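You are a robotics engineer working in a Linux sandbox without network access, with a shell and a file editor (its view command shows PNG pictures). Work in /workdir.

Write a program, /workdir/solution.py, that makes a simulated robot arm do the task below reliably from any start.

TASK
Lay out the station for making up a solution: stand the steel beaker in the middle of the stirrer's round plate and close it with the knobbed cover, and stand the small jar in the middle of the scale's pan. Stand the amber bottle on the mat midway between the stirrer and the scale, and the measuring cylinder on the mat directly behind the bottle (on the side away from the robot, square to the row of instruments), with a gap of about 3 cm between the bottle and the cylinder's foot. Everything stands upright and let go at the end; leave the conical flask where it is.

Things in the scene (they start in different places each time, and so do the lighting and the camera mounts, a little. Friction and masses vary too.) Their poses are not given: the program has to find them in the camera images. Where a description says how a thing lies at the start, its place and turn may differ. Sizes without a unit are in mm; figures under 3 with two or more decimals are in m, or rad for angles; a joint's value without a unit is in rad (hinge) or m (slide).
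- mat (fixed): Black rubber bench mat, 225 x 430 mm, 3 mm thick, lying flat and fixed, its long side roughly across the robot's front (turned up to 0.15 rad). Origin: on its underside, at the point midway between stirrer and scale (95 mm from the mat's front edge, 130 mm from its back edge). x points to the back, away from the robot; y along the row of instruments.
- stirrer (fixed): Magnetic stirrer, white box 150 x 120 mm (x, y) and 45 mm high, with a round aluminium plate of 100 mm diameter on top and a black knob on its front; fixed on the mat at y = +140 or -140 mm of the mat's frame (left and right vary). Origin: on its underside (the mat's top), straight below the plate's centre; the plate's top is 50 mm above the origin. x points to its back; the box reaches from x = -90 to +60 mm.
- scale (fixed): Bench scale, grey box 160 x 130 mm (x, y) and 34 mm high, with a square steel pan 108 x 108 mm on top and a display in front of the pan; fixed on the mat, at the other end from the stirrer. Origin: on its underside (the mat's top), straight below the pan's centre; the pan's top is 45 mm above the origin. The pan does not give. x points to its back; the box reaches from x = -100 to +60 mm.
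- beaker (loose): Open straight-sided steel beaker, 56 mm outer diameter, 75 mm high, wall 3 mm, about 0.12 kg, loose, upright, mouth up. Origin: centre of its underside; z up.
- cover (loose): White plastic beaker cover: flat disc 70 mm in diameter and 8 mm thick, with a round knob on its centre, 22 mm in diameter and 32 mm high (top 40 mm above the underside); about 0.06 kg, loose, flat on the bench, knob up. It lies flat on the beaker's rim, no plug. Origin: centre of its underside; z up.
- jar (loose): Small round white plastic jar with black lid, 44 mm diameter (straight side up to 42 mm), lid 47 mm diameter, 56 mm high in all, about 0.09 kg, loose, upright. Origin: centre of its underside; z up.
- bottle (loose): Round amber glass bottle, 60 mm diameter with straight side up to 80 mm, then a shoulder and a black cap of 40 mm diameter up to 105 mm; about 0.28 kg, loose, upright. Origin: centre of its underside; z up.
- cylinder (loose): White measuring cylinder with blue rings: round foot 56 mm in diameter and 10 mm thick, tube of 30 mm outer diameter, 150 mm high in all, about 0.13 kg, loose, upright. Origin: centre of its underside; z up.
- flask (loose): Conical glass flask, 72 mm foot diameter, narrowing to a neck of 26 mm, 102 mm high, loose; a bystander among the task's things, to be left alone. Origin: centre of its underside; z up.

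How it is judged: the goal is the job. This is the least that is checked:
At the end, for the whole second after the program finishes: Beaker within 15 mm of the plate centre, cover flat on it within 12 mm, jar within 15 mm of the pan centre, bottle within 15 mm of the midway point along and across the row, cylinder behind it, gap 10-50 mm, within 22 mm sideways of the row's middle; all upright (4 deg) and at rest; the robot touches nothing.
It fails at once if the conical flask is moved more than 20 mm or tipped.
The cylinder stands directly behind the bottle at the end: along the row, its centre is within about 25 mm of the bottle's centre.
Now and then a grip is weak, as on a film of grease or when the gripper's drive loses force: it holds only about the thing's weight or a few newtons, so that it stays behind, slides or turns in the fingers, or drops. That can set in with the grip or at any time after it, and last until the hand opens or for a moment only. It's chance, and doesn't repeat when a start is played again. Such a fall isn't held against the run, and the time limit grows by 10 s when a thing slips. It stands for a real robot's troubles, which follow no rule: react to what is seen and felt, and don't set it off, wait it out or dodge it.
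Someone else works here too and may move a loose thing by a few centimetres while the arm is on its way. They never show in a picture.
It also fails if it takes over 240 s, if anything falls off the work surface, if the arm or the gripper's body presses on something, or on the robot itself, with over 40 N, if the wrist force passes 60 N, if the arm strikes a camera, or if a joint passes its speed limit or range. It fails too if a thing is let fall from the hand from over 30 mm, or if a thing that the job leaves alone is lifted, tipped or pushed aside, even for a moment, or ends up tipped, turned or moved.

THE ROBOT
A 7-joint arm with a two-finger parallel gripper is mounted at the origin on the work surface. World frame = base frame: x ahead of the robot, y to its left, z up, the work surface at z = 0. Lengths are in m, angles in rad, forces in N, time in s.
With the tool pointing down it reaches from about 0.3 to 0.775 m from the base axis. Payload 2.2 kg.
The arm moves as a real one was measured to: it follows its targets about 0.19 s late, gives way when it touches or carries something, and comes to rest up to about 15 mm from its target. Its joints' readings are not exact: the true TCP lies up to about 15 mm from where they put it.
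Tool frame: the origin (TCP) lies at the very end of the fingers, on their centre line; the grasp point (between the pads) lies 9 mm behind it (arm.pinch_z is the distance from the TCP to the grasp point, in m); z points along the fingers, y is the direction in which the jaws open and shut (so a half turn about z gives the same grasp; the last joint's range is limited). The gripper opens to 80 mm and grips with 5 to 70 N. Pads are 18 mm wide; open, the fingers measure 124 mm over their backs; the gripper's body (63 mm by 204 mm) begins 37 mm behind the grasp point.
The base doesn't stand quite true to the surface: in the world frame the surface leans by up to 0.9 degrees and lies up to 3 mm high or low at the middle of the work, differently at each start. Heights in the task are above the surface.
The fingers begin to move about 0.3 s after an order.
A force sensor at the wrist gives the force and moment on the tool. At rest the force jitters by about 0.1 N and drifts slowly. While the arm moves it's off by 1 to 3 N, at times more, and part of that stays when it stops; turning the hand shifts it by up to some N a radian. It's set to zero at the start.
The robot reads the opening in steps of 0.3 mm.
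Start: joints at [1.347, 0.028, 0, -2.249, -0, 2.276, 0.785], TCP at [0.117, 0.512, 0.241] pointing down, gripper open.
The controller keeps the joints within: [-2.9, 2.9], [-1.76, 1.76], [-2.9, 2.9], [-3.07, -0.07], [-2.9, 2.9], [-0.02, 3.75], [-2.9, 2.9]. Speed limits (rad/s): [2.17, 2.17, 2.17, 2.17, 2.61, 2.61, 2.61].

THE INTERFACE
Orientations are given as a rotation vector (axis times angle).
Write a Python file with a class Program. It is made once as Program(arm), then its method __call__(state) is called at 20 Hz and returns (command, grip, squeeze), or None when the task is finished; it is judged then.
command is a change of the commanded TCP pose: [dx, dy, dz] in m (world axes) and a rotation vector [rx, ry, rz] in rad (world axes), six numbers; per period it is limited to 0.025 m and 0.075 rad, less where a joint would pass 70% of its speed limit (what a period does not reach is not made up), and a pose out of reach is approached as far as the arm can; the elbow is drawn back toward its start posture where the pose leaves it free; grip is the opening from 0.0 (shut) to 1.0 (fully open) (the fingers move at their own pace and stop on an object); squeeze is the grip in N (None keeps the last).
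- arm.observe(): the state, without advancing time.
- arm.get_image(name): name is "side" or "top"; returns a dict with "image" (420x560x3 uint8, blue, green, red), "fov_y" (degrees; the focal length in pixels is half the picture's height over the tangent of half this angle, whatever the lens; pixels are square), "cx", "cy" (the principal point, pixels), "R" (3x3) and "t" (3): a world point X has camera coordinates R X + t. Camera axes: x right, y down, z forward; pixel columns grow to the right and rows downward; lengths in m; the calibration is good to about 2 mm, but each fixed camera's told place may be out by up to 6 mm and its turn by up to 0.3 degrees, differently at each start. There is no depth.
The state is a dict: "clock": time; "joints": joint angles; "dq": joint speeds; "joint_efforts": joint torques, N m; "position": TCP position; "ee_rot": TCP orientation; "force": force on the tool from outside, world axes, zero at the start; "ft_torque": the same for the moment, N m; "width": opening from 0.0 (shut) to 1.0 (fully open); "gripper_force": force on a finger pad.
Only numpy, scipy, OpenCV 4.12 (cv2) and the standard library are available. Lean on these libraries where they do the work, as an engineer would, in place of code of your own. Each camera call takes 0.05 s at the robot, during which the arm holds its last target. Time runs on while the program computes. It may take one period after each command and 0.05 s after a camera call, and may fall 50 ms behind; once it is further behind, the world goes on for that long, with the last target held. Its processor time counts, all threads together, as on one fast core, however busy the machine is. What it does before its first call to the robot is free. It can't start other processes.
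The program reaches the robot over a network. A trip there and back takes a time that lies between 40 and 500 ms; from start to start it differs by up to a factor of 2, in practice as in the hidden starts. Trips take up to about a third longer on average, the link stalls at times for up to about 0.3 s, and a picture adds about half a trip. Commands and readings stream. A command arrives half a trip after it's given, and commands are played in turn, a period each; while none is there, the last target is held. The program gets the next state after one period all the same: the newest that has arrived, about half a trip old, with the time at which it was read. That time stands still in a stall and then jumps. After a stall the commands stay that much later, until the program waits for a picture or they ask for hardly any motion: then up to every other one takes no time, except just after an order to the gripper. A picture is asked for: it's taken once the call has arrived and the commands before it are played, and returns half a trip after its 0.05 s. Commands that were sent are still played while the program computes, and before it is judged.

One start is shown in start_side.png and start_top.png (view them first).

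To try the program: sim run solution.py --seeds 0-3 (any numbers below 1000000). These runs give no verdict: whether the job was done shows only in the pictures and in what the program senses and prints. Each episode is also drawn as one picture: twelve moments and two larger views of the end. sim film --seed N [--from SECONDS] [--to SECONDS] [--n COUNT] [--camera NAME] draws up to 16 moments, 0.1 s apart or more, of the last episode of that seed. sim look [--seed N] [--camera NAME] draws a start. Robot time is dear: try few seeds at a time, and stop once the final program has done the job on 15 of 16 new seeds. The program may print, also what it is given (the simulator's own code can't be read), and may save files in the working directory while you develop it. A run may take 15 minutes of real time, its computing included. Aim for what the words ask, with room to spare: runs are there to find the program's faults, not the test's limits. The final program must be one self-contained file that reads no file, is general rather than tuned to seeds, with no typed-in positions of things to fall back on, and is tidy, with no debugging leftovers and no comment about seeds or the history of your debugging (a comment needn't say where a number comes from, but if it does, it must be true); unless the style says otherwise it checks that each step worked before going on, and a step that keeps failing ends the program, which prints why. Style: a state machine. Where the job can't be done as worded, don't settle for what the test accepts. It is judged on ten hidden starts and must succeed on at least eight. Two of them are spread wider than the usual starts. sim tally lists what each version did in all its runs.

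View /workdir/start_side.png

View /workdir/start_top.png

```bash
cd /workdir; ls -la; sim --help; sim run --help; sim look --help; sim film --help; nproc; python3 -V
```

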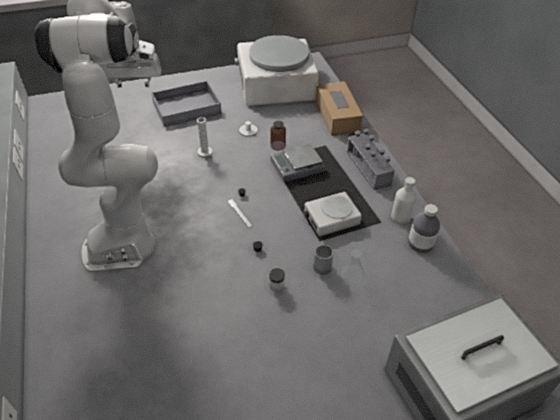

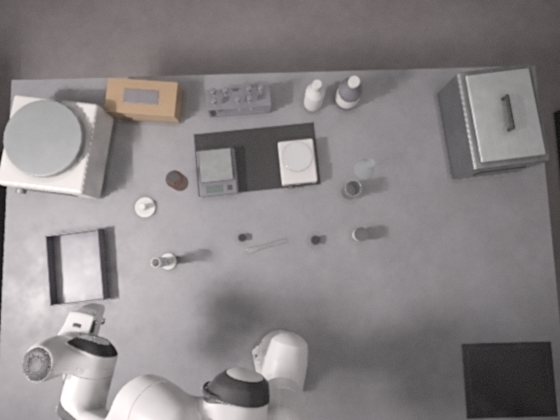

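```text
total 592
drwxr-xr-x  3 agent agent   4096 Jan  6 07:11 .
drwxr-xr-x 23 root  root    4096 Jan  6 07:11 ..
drwxr-xr-x  2 agent agent   4096 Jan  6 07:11 pics
-rw-r--r--  1 agent agent 319957 Jan  1  1970 start_side.png
-rw-r--r--  1 agent agent 269821 Jan  1  1970 start_top.png
usage: sim [-h] {run,look,film,tally} ...

positional arguments:
  {run,look,film,tally}

options:
  -h, --help            show this help message and exit
usage: sim run [-h] [--seeds SEEDS] [--film] program

positional arguments:
  program

options:
  -h, --help     show this help message and exit
  --seeds SEEDS
  --film
usage: sim look [-h] [--seed SEED] [--camera CAMERA]

options:
  -h, --help       show this help message and exit
  --seed SEED
  --camera CAMERA
usage: sim film [-h] [--seed SEED] [--from START] [--to STOP] [--n N]
                [--camera CAMERA]

options:
  -h, --help       show this help message and exit
  --seed SEED
  --from START
  --to STOP
  --n N
  --camera CAMERA
4
Python 3.13.15
```

```bash
cd /workdir; mkdir -p data; cat > grab.py <<'E'
import numpy as np, pickle, os, time, glob
class Program:
    def __init__(s, arm):
        s.arm=arm
    def __call__(s, st):
        d={'state':st}
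        for n in ('top','side'):
            d[n]=[s.arm.get_image(n) for _ in range(3)]
        k=len(glob.glob('data/g_*.pkl'))
        h=int(abs(d['top'][0]['t'][0])*1e7)
        pickle.dump(d,open('data/g_%d.pkl'%h,'wb'))
        print(h, st, s.arm.pinch_z, [a for a in dir(s.arm) if a[0]!='_'], s.arm.observe()['clock'])
        for n in ('top','side'):
            print({k:v for k,v in d[n][0].items() if k!='image'})
        return None
E
time sim run grab.py --seeds 0-1; ls data pics; sim look --seed 2; sim tally
```

```text
seed 0: ran (4.16 s)
  peaks (forces smoothed over 0.04 s; joint_speed as a share of its limit): {'wrist_N': 0.06, 'joint_speed': 0.0}
  printed:
    221641 {'clock': 0.0, 'joints': array([ 1.34689661e+00,  2.65808411e-02, -1.37244316e-03, -2.24815100e+00,
           -1.25625202e-07,  2.27645952e+00,  7.85406348e-01]), 'dq': array([-0.00287136, -0.00118783, -0.00226891, -0.00020016,  0.00114876,
            0.00377889,  0.00055188]), 'joint_efforts': array([  0.1148722 , -29.05419812,   0.22496655,  20.57627779,
             0.46209146,   2.187526  ,  -0.05595869]), 'position': array([0.11735519, 0.51209247, 0.24200438]), 'ee_rot': array([-2.45623881e+00, -1.95701479e+00, -2.15759230e-03]), 'force': array([0., 0., 0.]), 'ft_torque': array([-0.00190081, -0.00122952, -0.00285913]), 'gripper_force': 0.0, 'width': 0.9994285714285716} 0.0088 ['PlanningError', 'get_image', 'observe', 'pinch_z'] 2.6917
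    {'fov_y': 54.893500627009225, 'cx': 276.6505523222137, 'cy': 208.36941751685114, 'R': array([[-0.00733383, -0.99994866, -0.00699193],
           [-0.99211493,  0.00815087, -0.1250661 ],
           [ 0.12511667,  0.00601958, -0.99212377]]), 't': array([-0.02216411,  0.50359757,  1.33523351])}
    {'fov_y': 43.06746354904918, 'cx': 281.70403592699984, 'cy': 211.58156192566966, 'R': array([[ 0.9466852 , -0.32215264,  0.00219367],
           [-0.22465111, -0.66501489, -0.71224088],
           [ 0.23090911,  0.67377509, -0.7019317 ]]), 't': array([-0.48266856,  0.12439908,  1.65115252])}
seed 1: ran (3.36 s)
  peaks (forces smoothed over 0.04 s; joint_speed as a share of its limit): {'wrist_N': 0.04, 'joint_speed': 0.0}
  printed:
    762 {'clock': 0.0, 'joints': array([ 1.34690070e+00,  2.65928929e-02, -1.39054816e-03, -2.24815297e+00,
            1.07348666e-06,  2.27647453e+00,  7.85398192e-01]), 'dq': array([-2.46298583e-03, -7.45217959e-05,  3.04808051e-03,  2.23514837e-03,
            1.52563026e-03,  2.41276504e-03,  1.39384814e-03]), 'joint_efforts': array([ -0.18435617, -28.78708038,  -0.06118518,  20.70715339,
             0.47769297,   2.21198586,  -0.05651689]), 'position': array([0.11736259, 0.5120922 , 0.24199852]), 'ee_rot': array([-2.45624457e+00, -1.95700606e+00, -2.15841816e-03]), 'force': array([0., 0., 0.]), 'ft_torque': array([ 0.00282141, -0.00645526,  0.00190986]), 'gripper_force': 0.0, 'width': 0.9994285714285716} 0.0088 ['PlanningError', 'get_image', 'observe', 'pinch_z'] 1.925
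    {'fov_y': 54.893500627009225, 'cx': 276.6505523222137, 'cy': 208.36941751685114, 'R': array([[-2.00677724e-02, -9.99794067e-01, -3.01804370e-03],
           [-9.92505136e-01,  2.02852415e-02, -1.20507523e-01],
           [ 1.20543928e-01,  5.77106331e-04, -9.92707826e-01]]), 't': array([-7.62513021e-05,  4.99430701e-01,  1.35772044e+00])}
    {'fov_y': 43.06746354904918, 'cx': 281.70403592699984, 'cy': 211.58156192566966, 'R': array([[ 0.93728951, -0.34713656, -0.03137799],
           [-0.2695857 , -0.66493562, -0.69655163],
           [ 0.22093419,  0.6613296 , -0.71682023]]), 't': array([-0.473685  ,  0.14957285,  1.65492948])}
2 run
data:
g_221641.pkl
g_762.pkl

pics:
picture: /workdir/pics/look_1.png
version 1, grab.py: 2 runs, on seeds 0-1; peak wrist force 0 N, highest fall 0 mm, largest shift of a thing to be left alone 0 mm
The program as it stands hasn't run.

real	0m10.647s
user	0m0.044s
sys	0m0.027s
```

```bash
cd /workdir; sed -i 's/print(h, st.*/print(h, s.arm.observe()["clock"])/; s/^            print({k.*/            pass/' grab.py
cat > grab.py <<'E'
import numpy as np, pickle, os, time, glob
class Program:
    def __init__(s, arm):
        s.arm=arm
    def __call__(s, st):
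        d={'state':st}
        for n in ('top','side'):
            d[n]=[s.arm.get_image(n) for _ in range(2)]
        h=int(abs(d['top'][0]['t'][0])*1e7)
        pickle.dump(d,open('data/g_%d.pkl'%h,'wb'))
        print(h, s.arm.observe()['clock'])
        return None
E
sim run grab.py --seeds 2-15 | grep -v -e peaks -e printed | paste - - | tee log; python3 -c "
import cv2; print(cv2.imread('pics/look_1.png').shape)"
```

View /workdir/pics/look_1.png

```text
seed 2: ran (2.75 s)	    320171 1.35
seed 3: ran (2.65 s)	    120862 1.2583
seed 4: ran (2.63 s)	    125951 1.2417
seed 5: ran (2.75 s)	    146368 1.3333
seed 6: ran (3.21 s)	    355512 1.7667
seed 7: ran (2.74 s)	    168625 1.275
seed 8: ran (3.28 s)	    447868 1.825
seed 9: ran (3.09 s)	    50438 1.6083
seed 10: ran (2.73 s)	    404288 1.3417
seed 11: ran (3.28 s)	    13024 1.8
seed 12: ran (3.03 s)	    239212 1.625
seed 13: ran (2.68 s)	    75498 1.2917
seed 14: ran (3.43 s)	    328234 1.9583
seed 15: ran (2.66 s)	    75722 1.2667
14 run	
(420, 560, 3)
```

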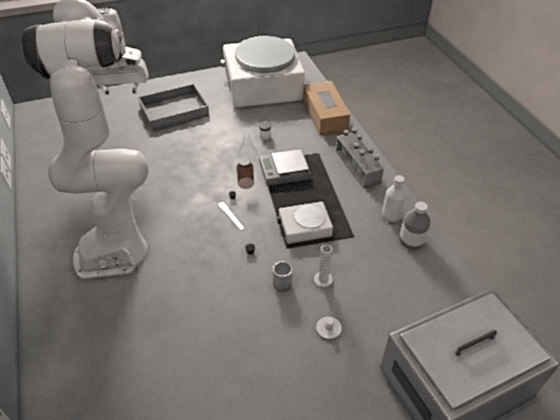

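```bash
cd /workdir; mv data/g_221641.pkl data/s0.pkl; mv data/g_762.pkl data/s1.pkl; awk '{gsub(":","",$2); system("mv data/g_"$6".pkl data/s"$2".pkl")}' log; ls data
cat > mont.py <<'E'
import pickle,cv2,numpy as np
for g in range(4):
    rows=[]
    for s in range(4*g,4*g+4):
        d=pickle.load(open(f'data/s{s}.pkl','rb'))
        a=d['top'][0]['image'][100:310,90:440]; b=d['side'][0]['image'][90:360,150:420]
        a=cv2.resize(a,None,fx=18/7,fy=18/7,interpolation=cv2.INTER_CUBIC); b=cv2.resize(b,None,fx=2,fy=2,interpolation=cv2.INTER_CUBIC)
        rows.append(np.hstack([a,b]))
    cv2.imwrite(f'pics/m{g}.png',np.vstack(rows))
E
python3 mont.py
```

View /workdir/pics/m0.png

View /workdir/pics/m1.png

View /workdir/pics/m2.png

View /workdir/pics/m3.png

```text
s0.pkl
s1.pkl
s10.pkl
s11.pkl
s12.pkl
s13.pkl
s14.pkl
s15.pkl
s2.pkl
s3.pkl
s4.pkl
s5.pkl
s6.pkl
s7.pkl
s8.pkl
s9.pkl
mv: cannot stat 'data/g_.pkl': No such file or directory
```

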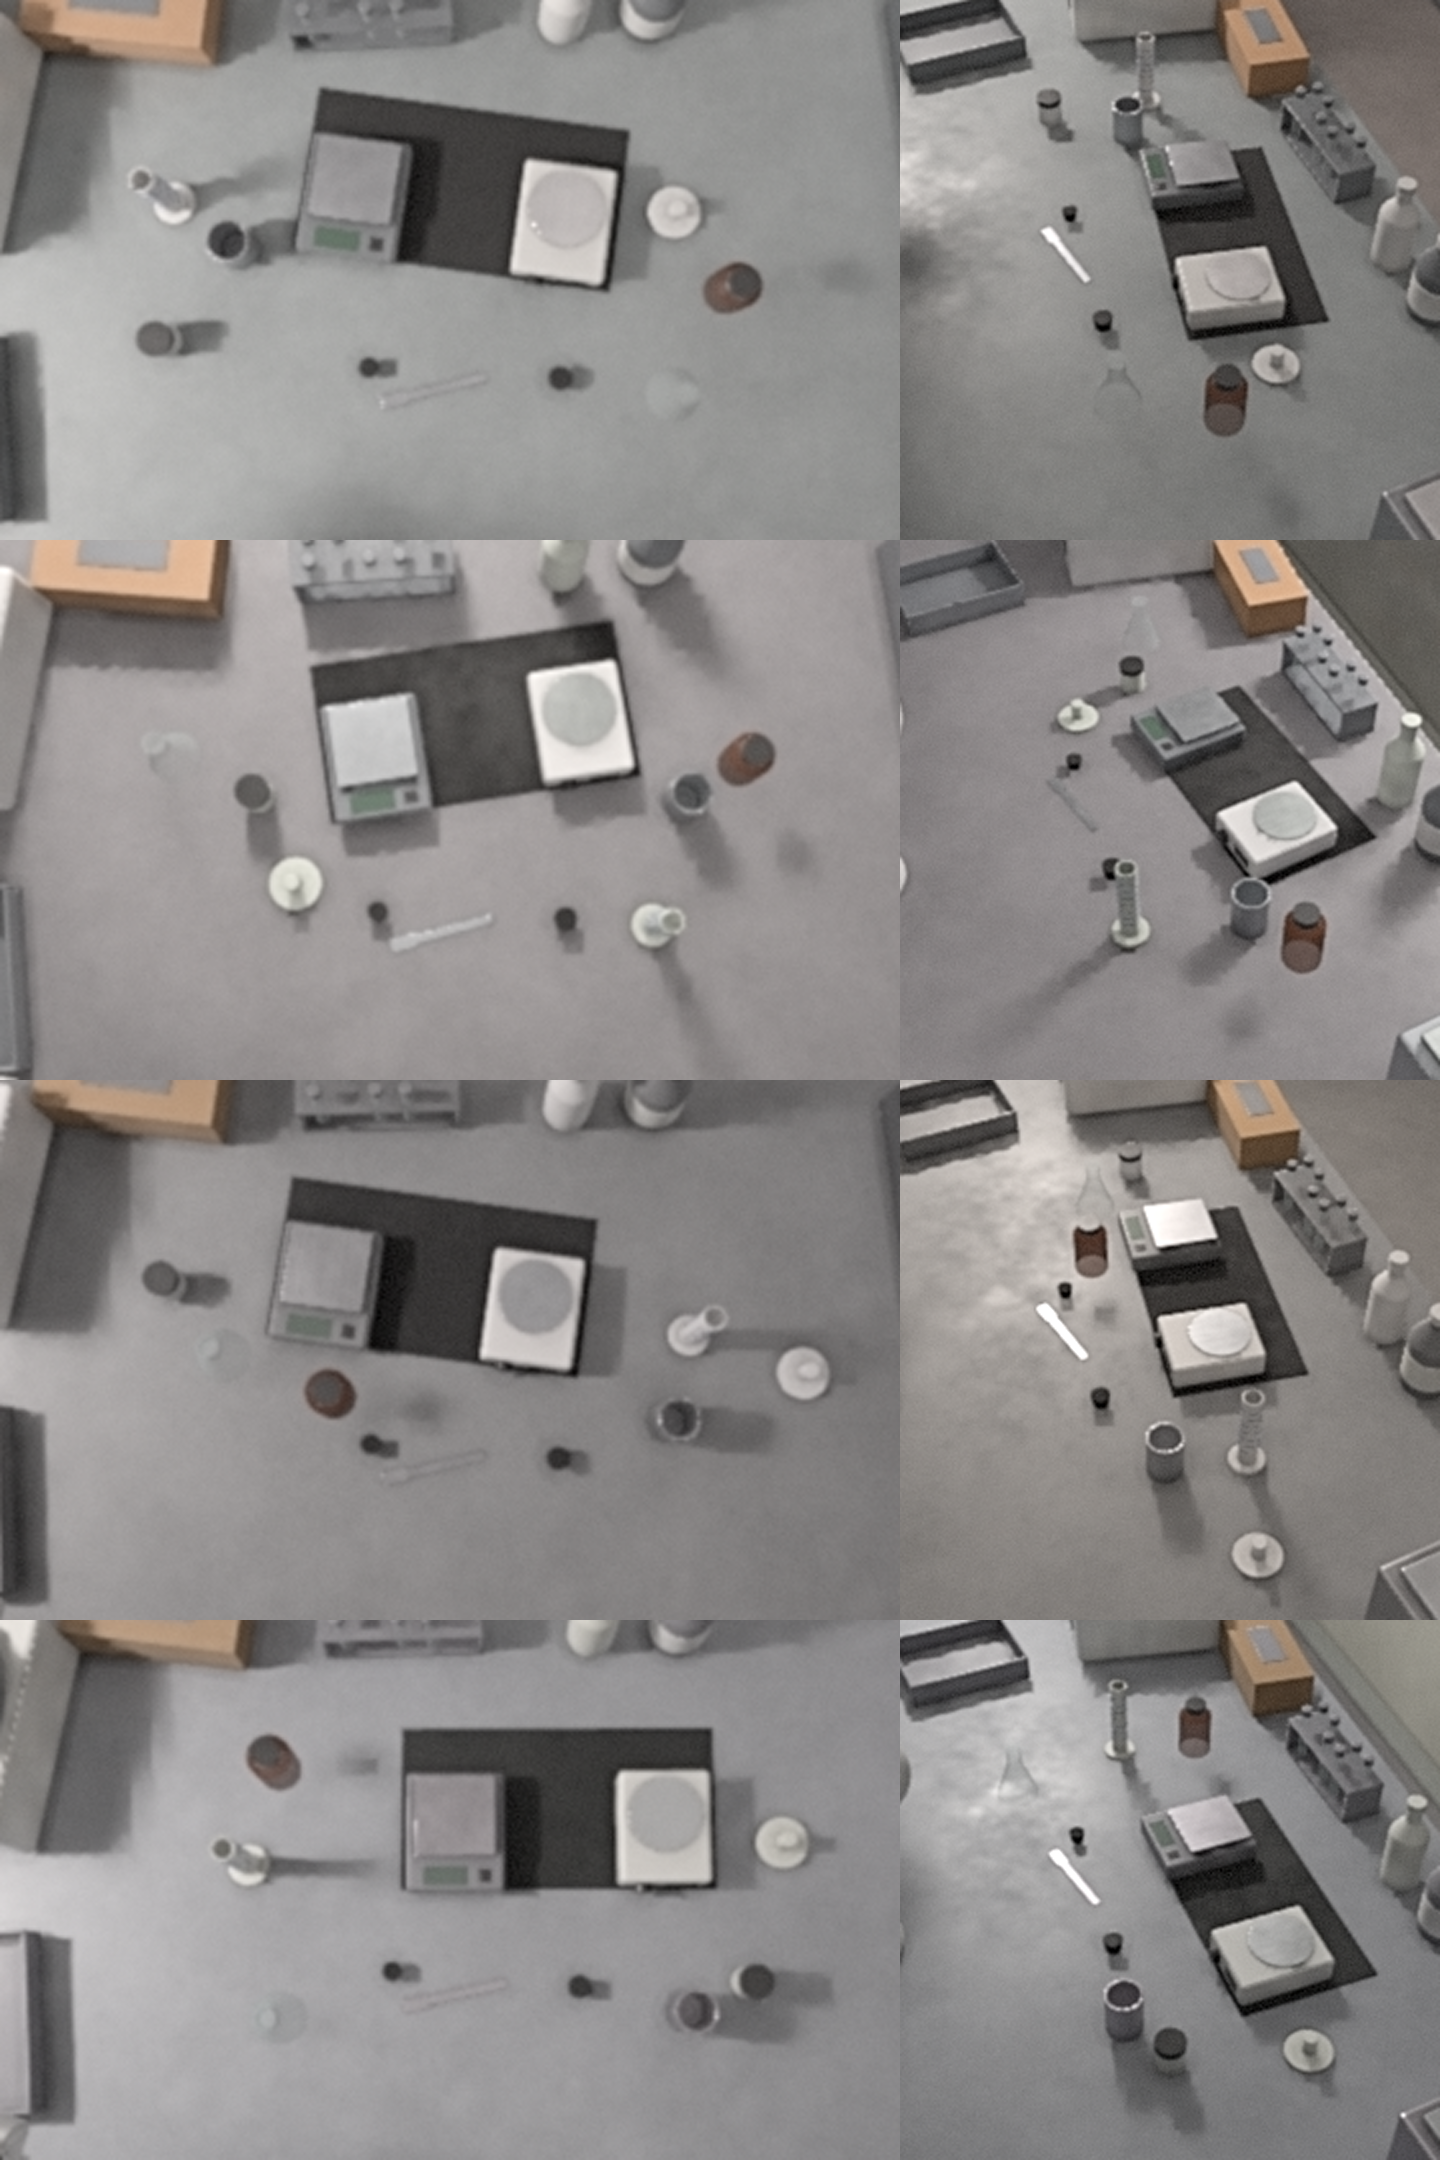

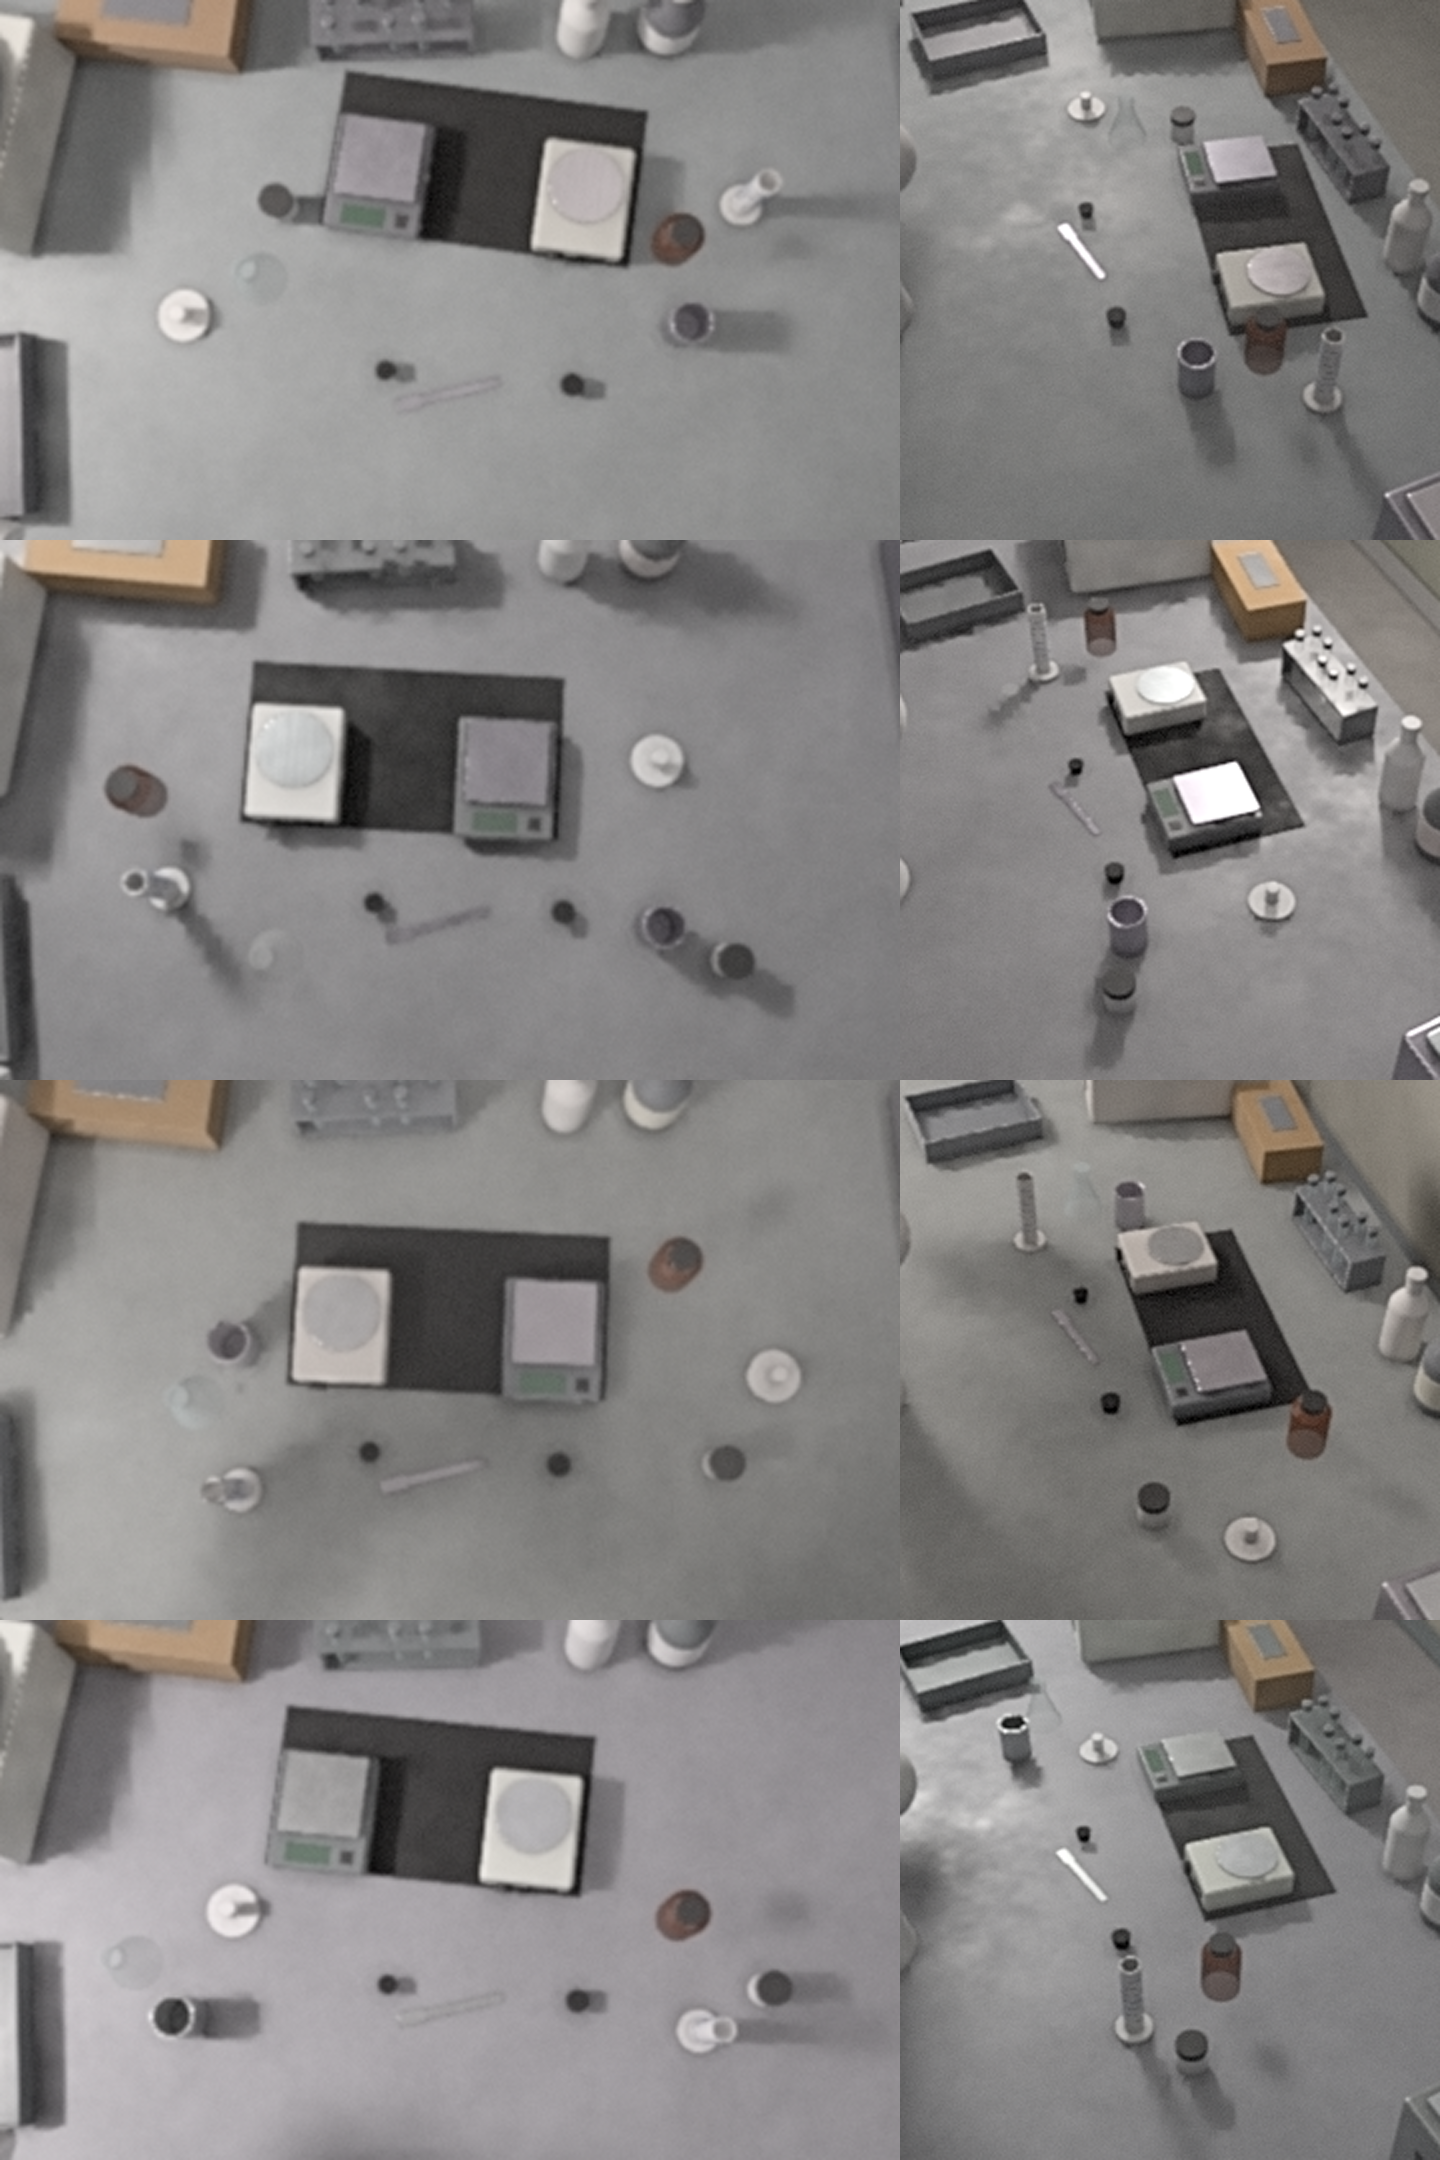

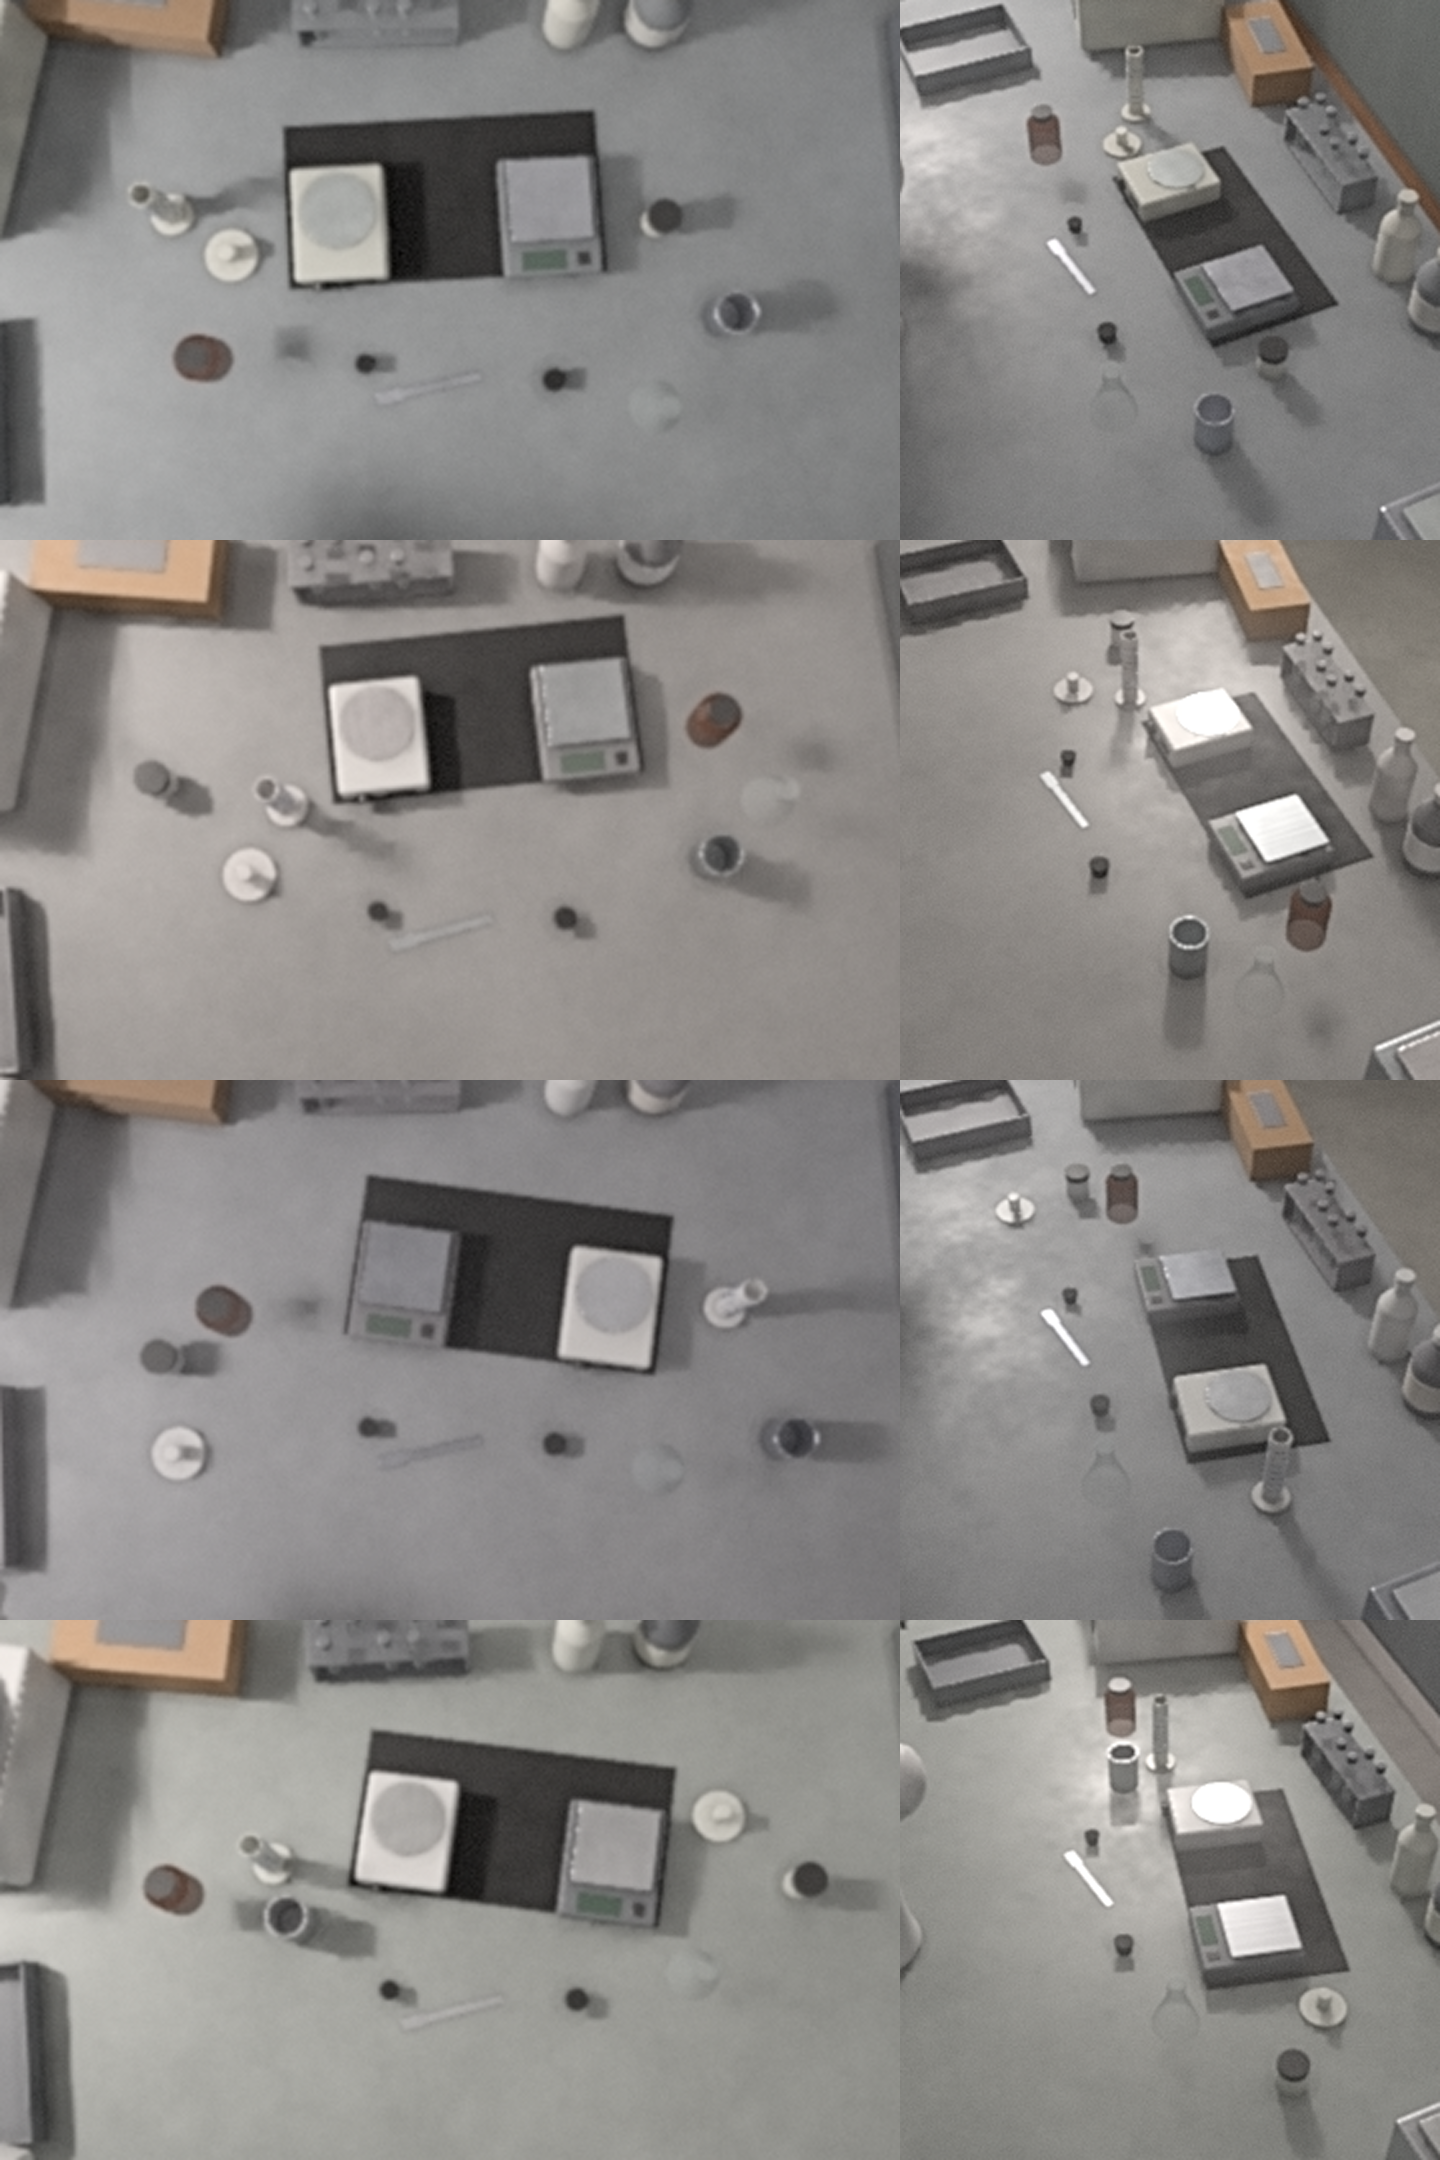

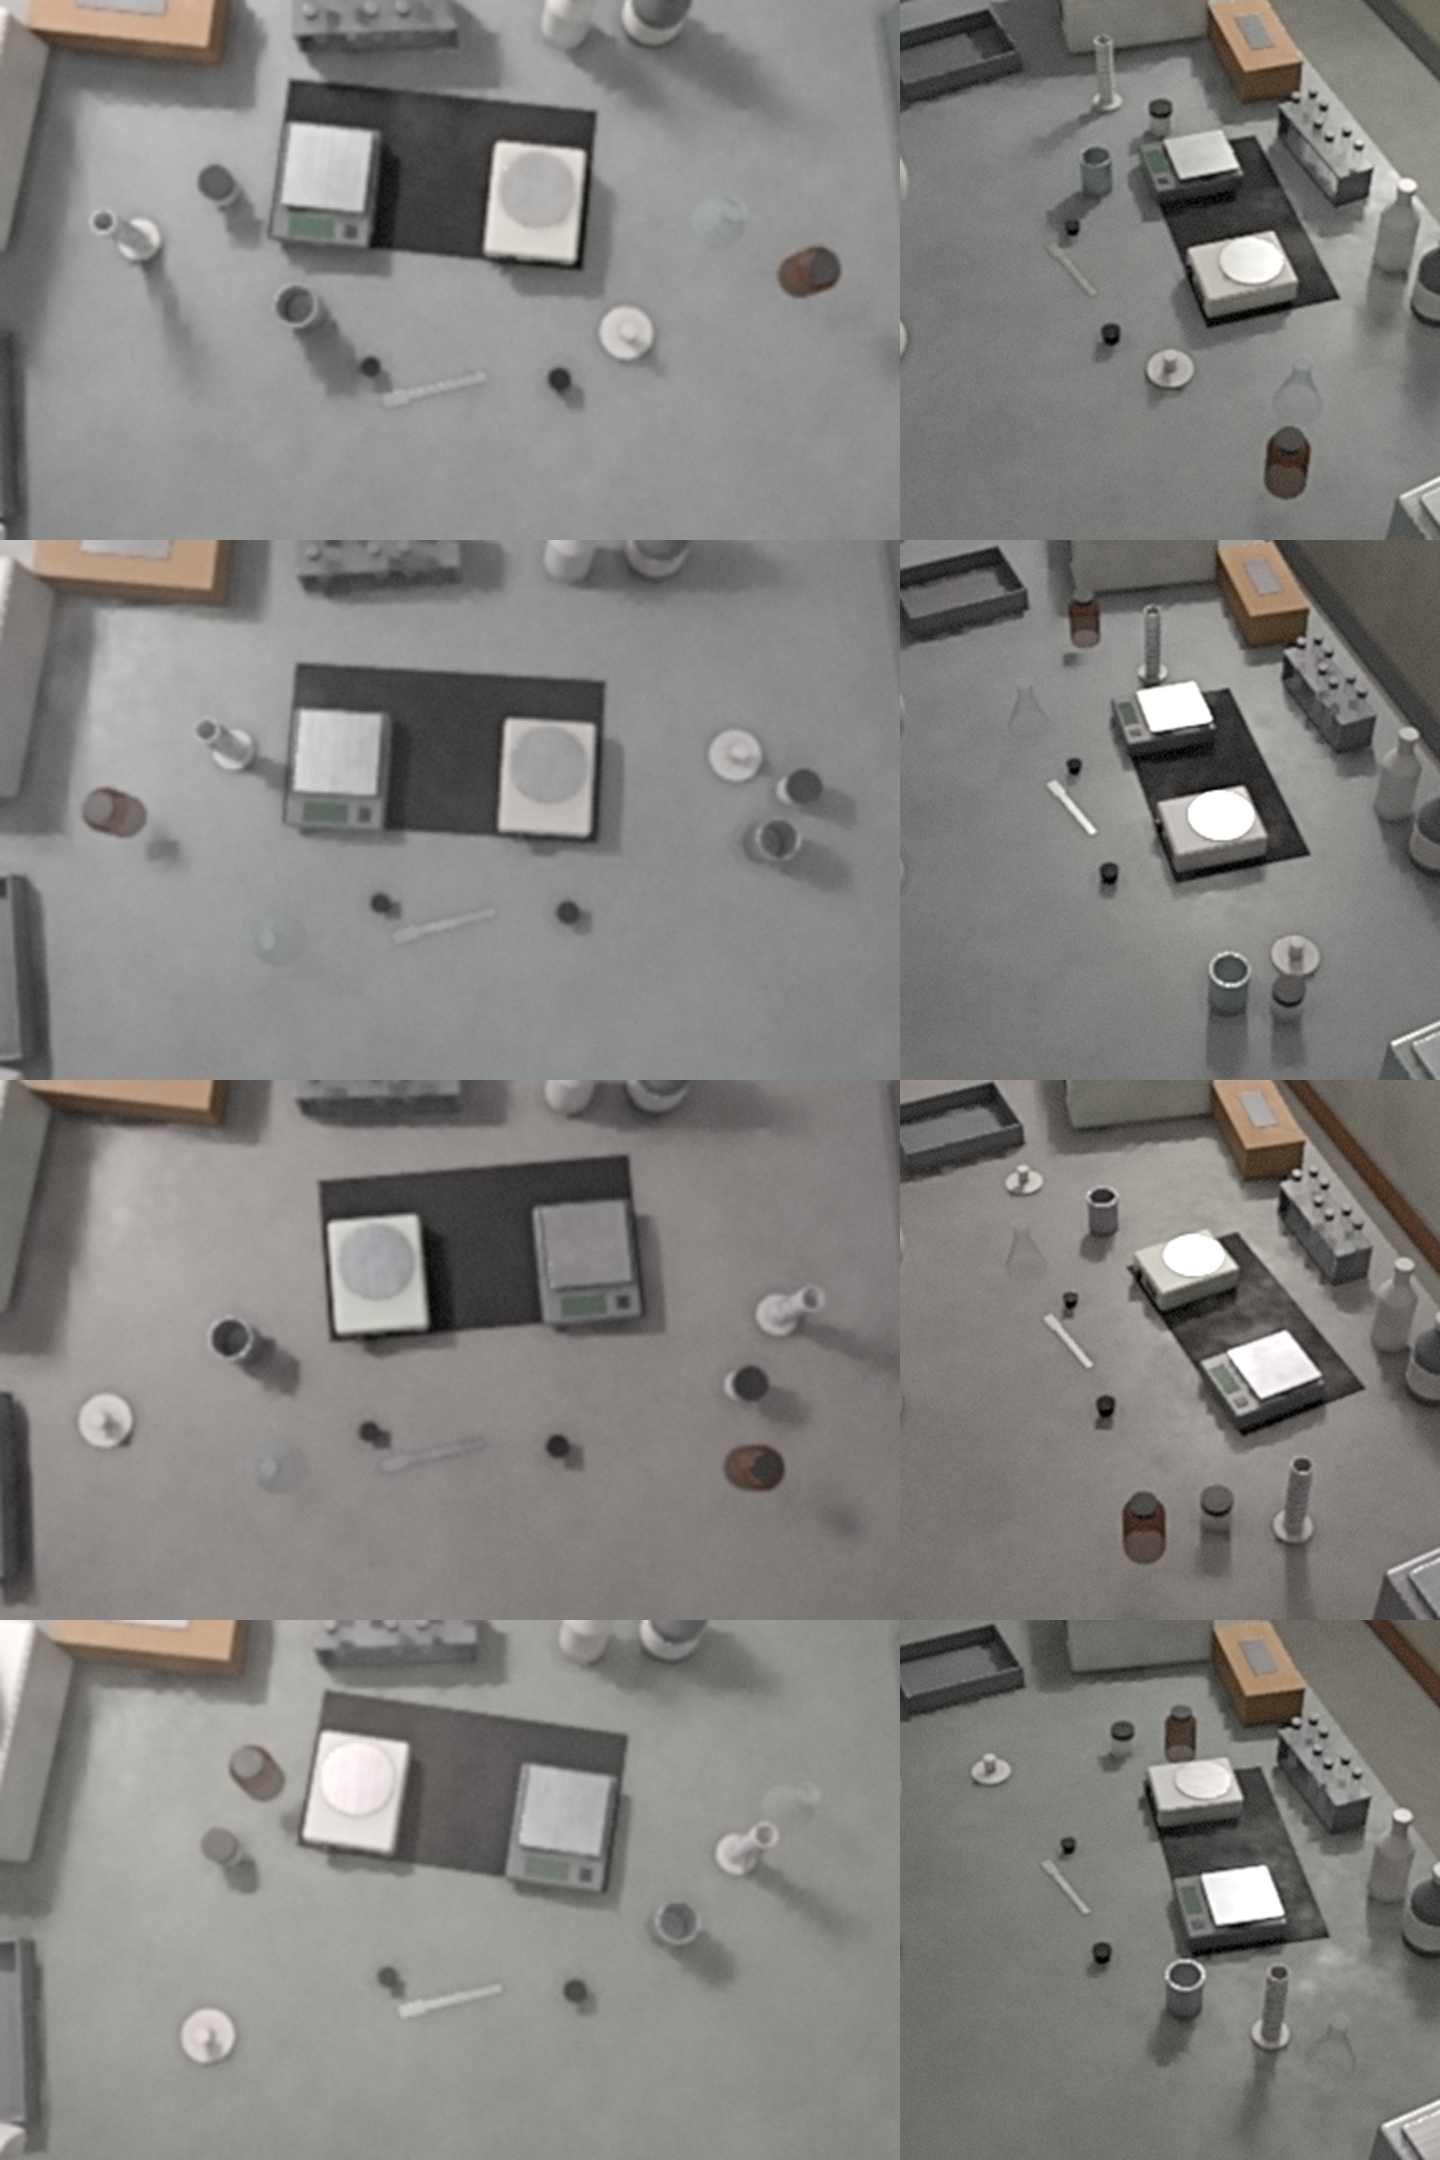

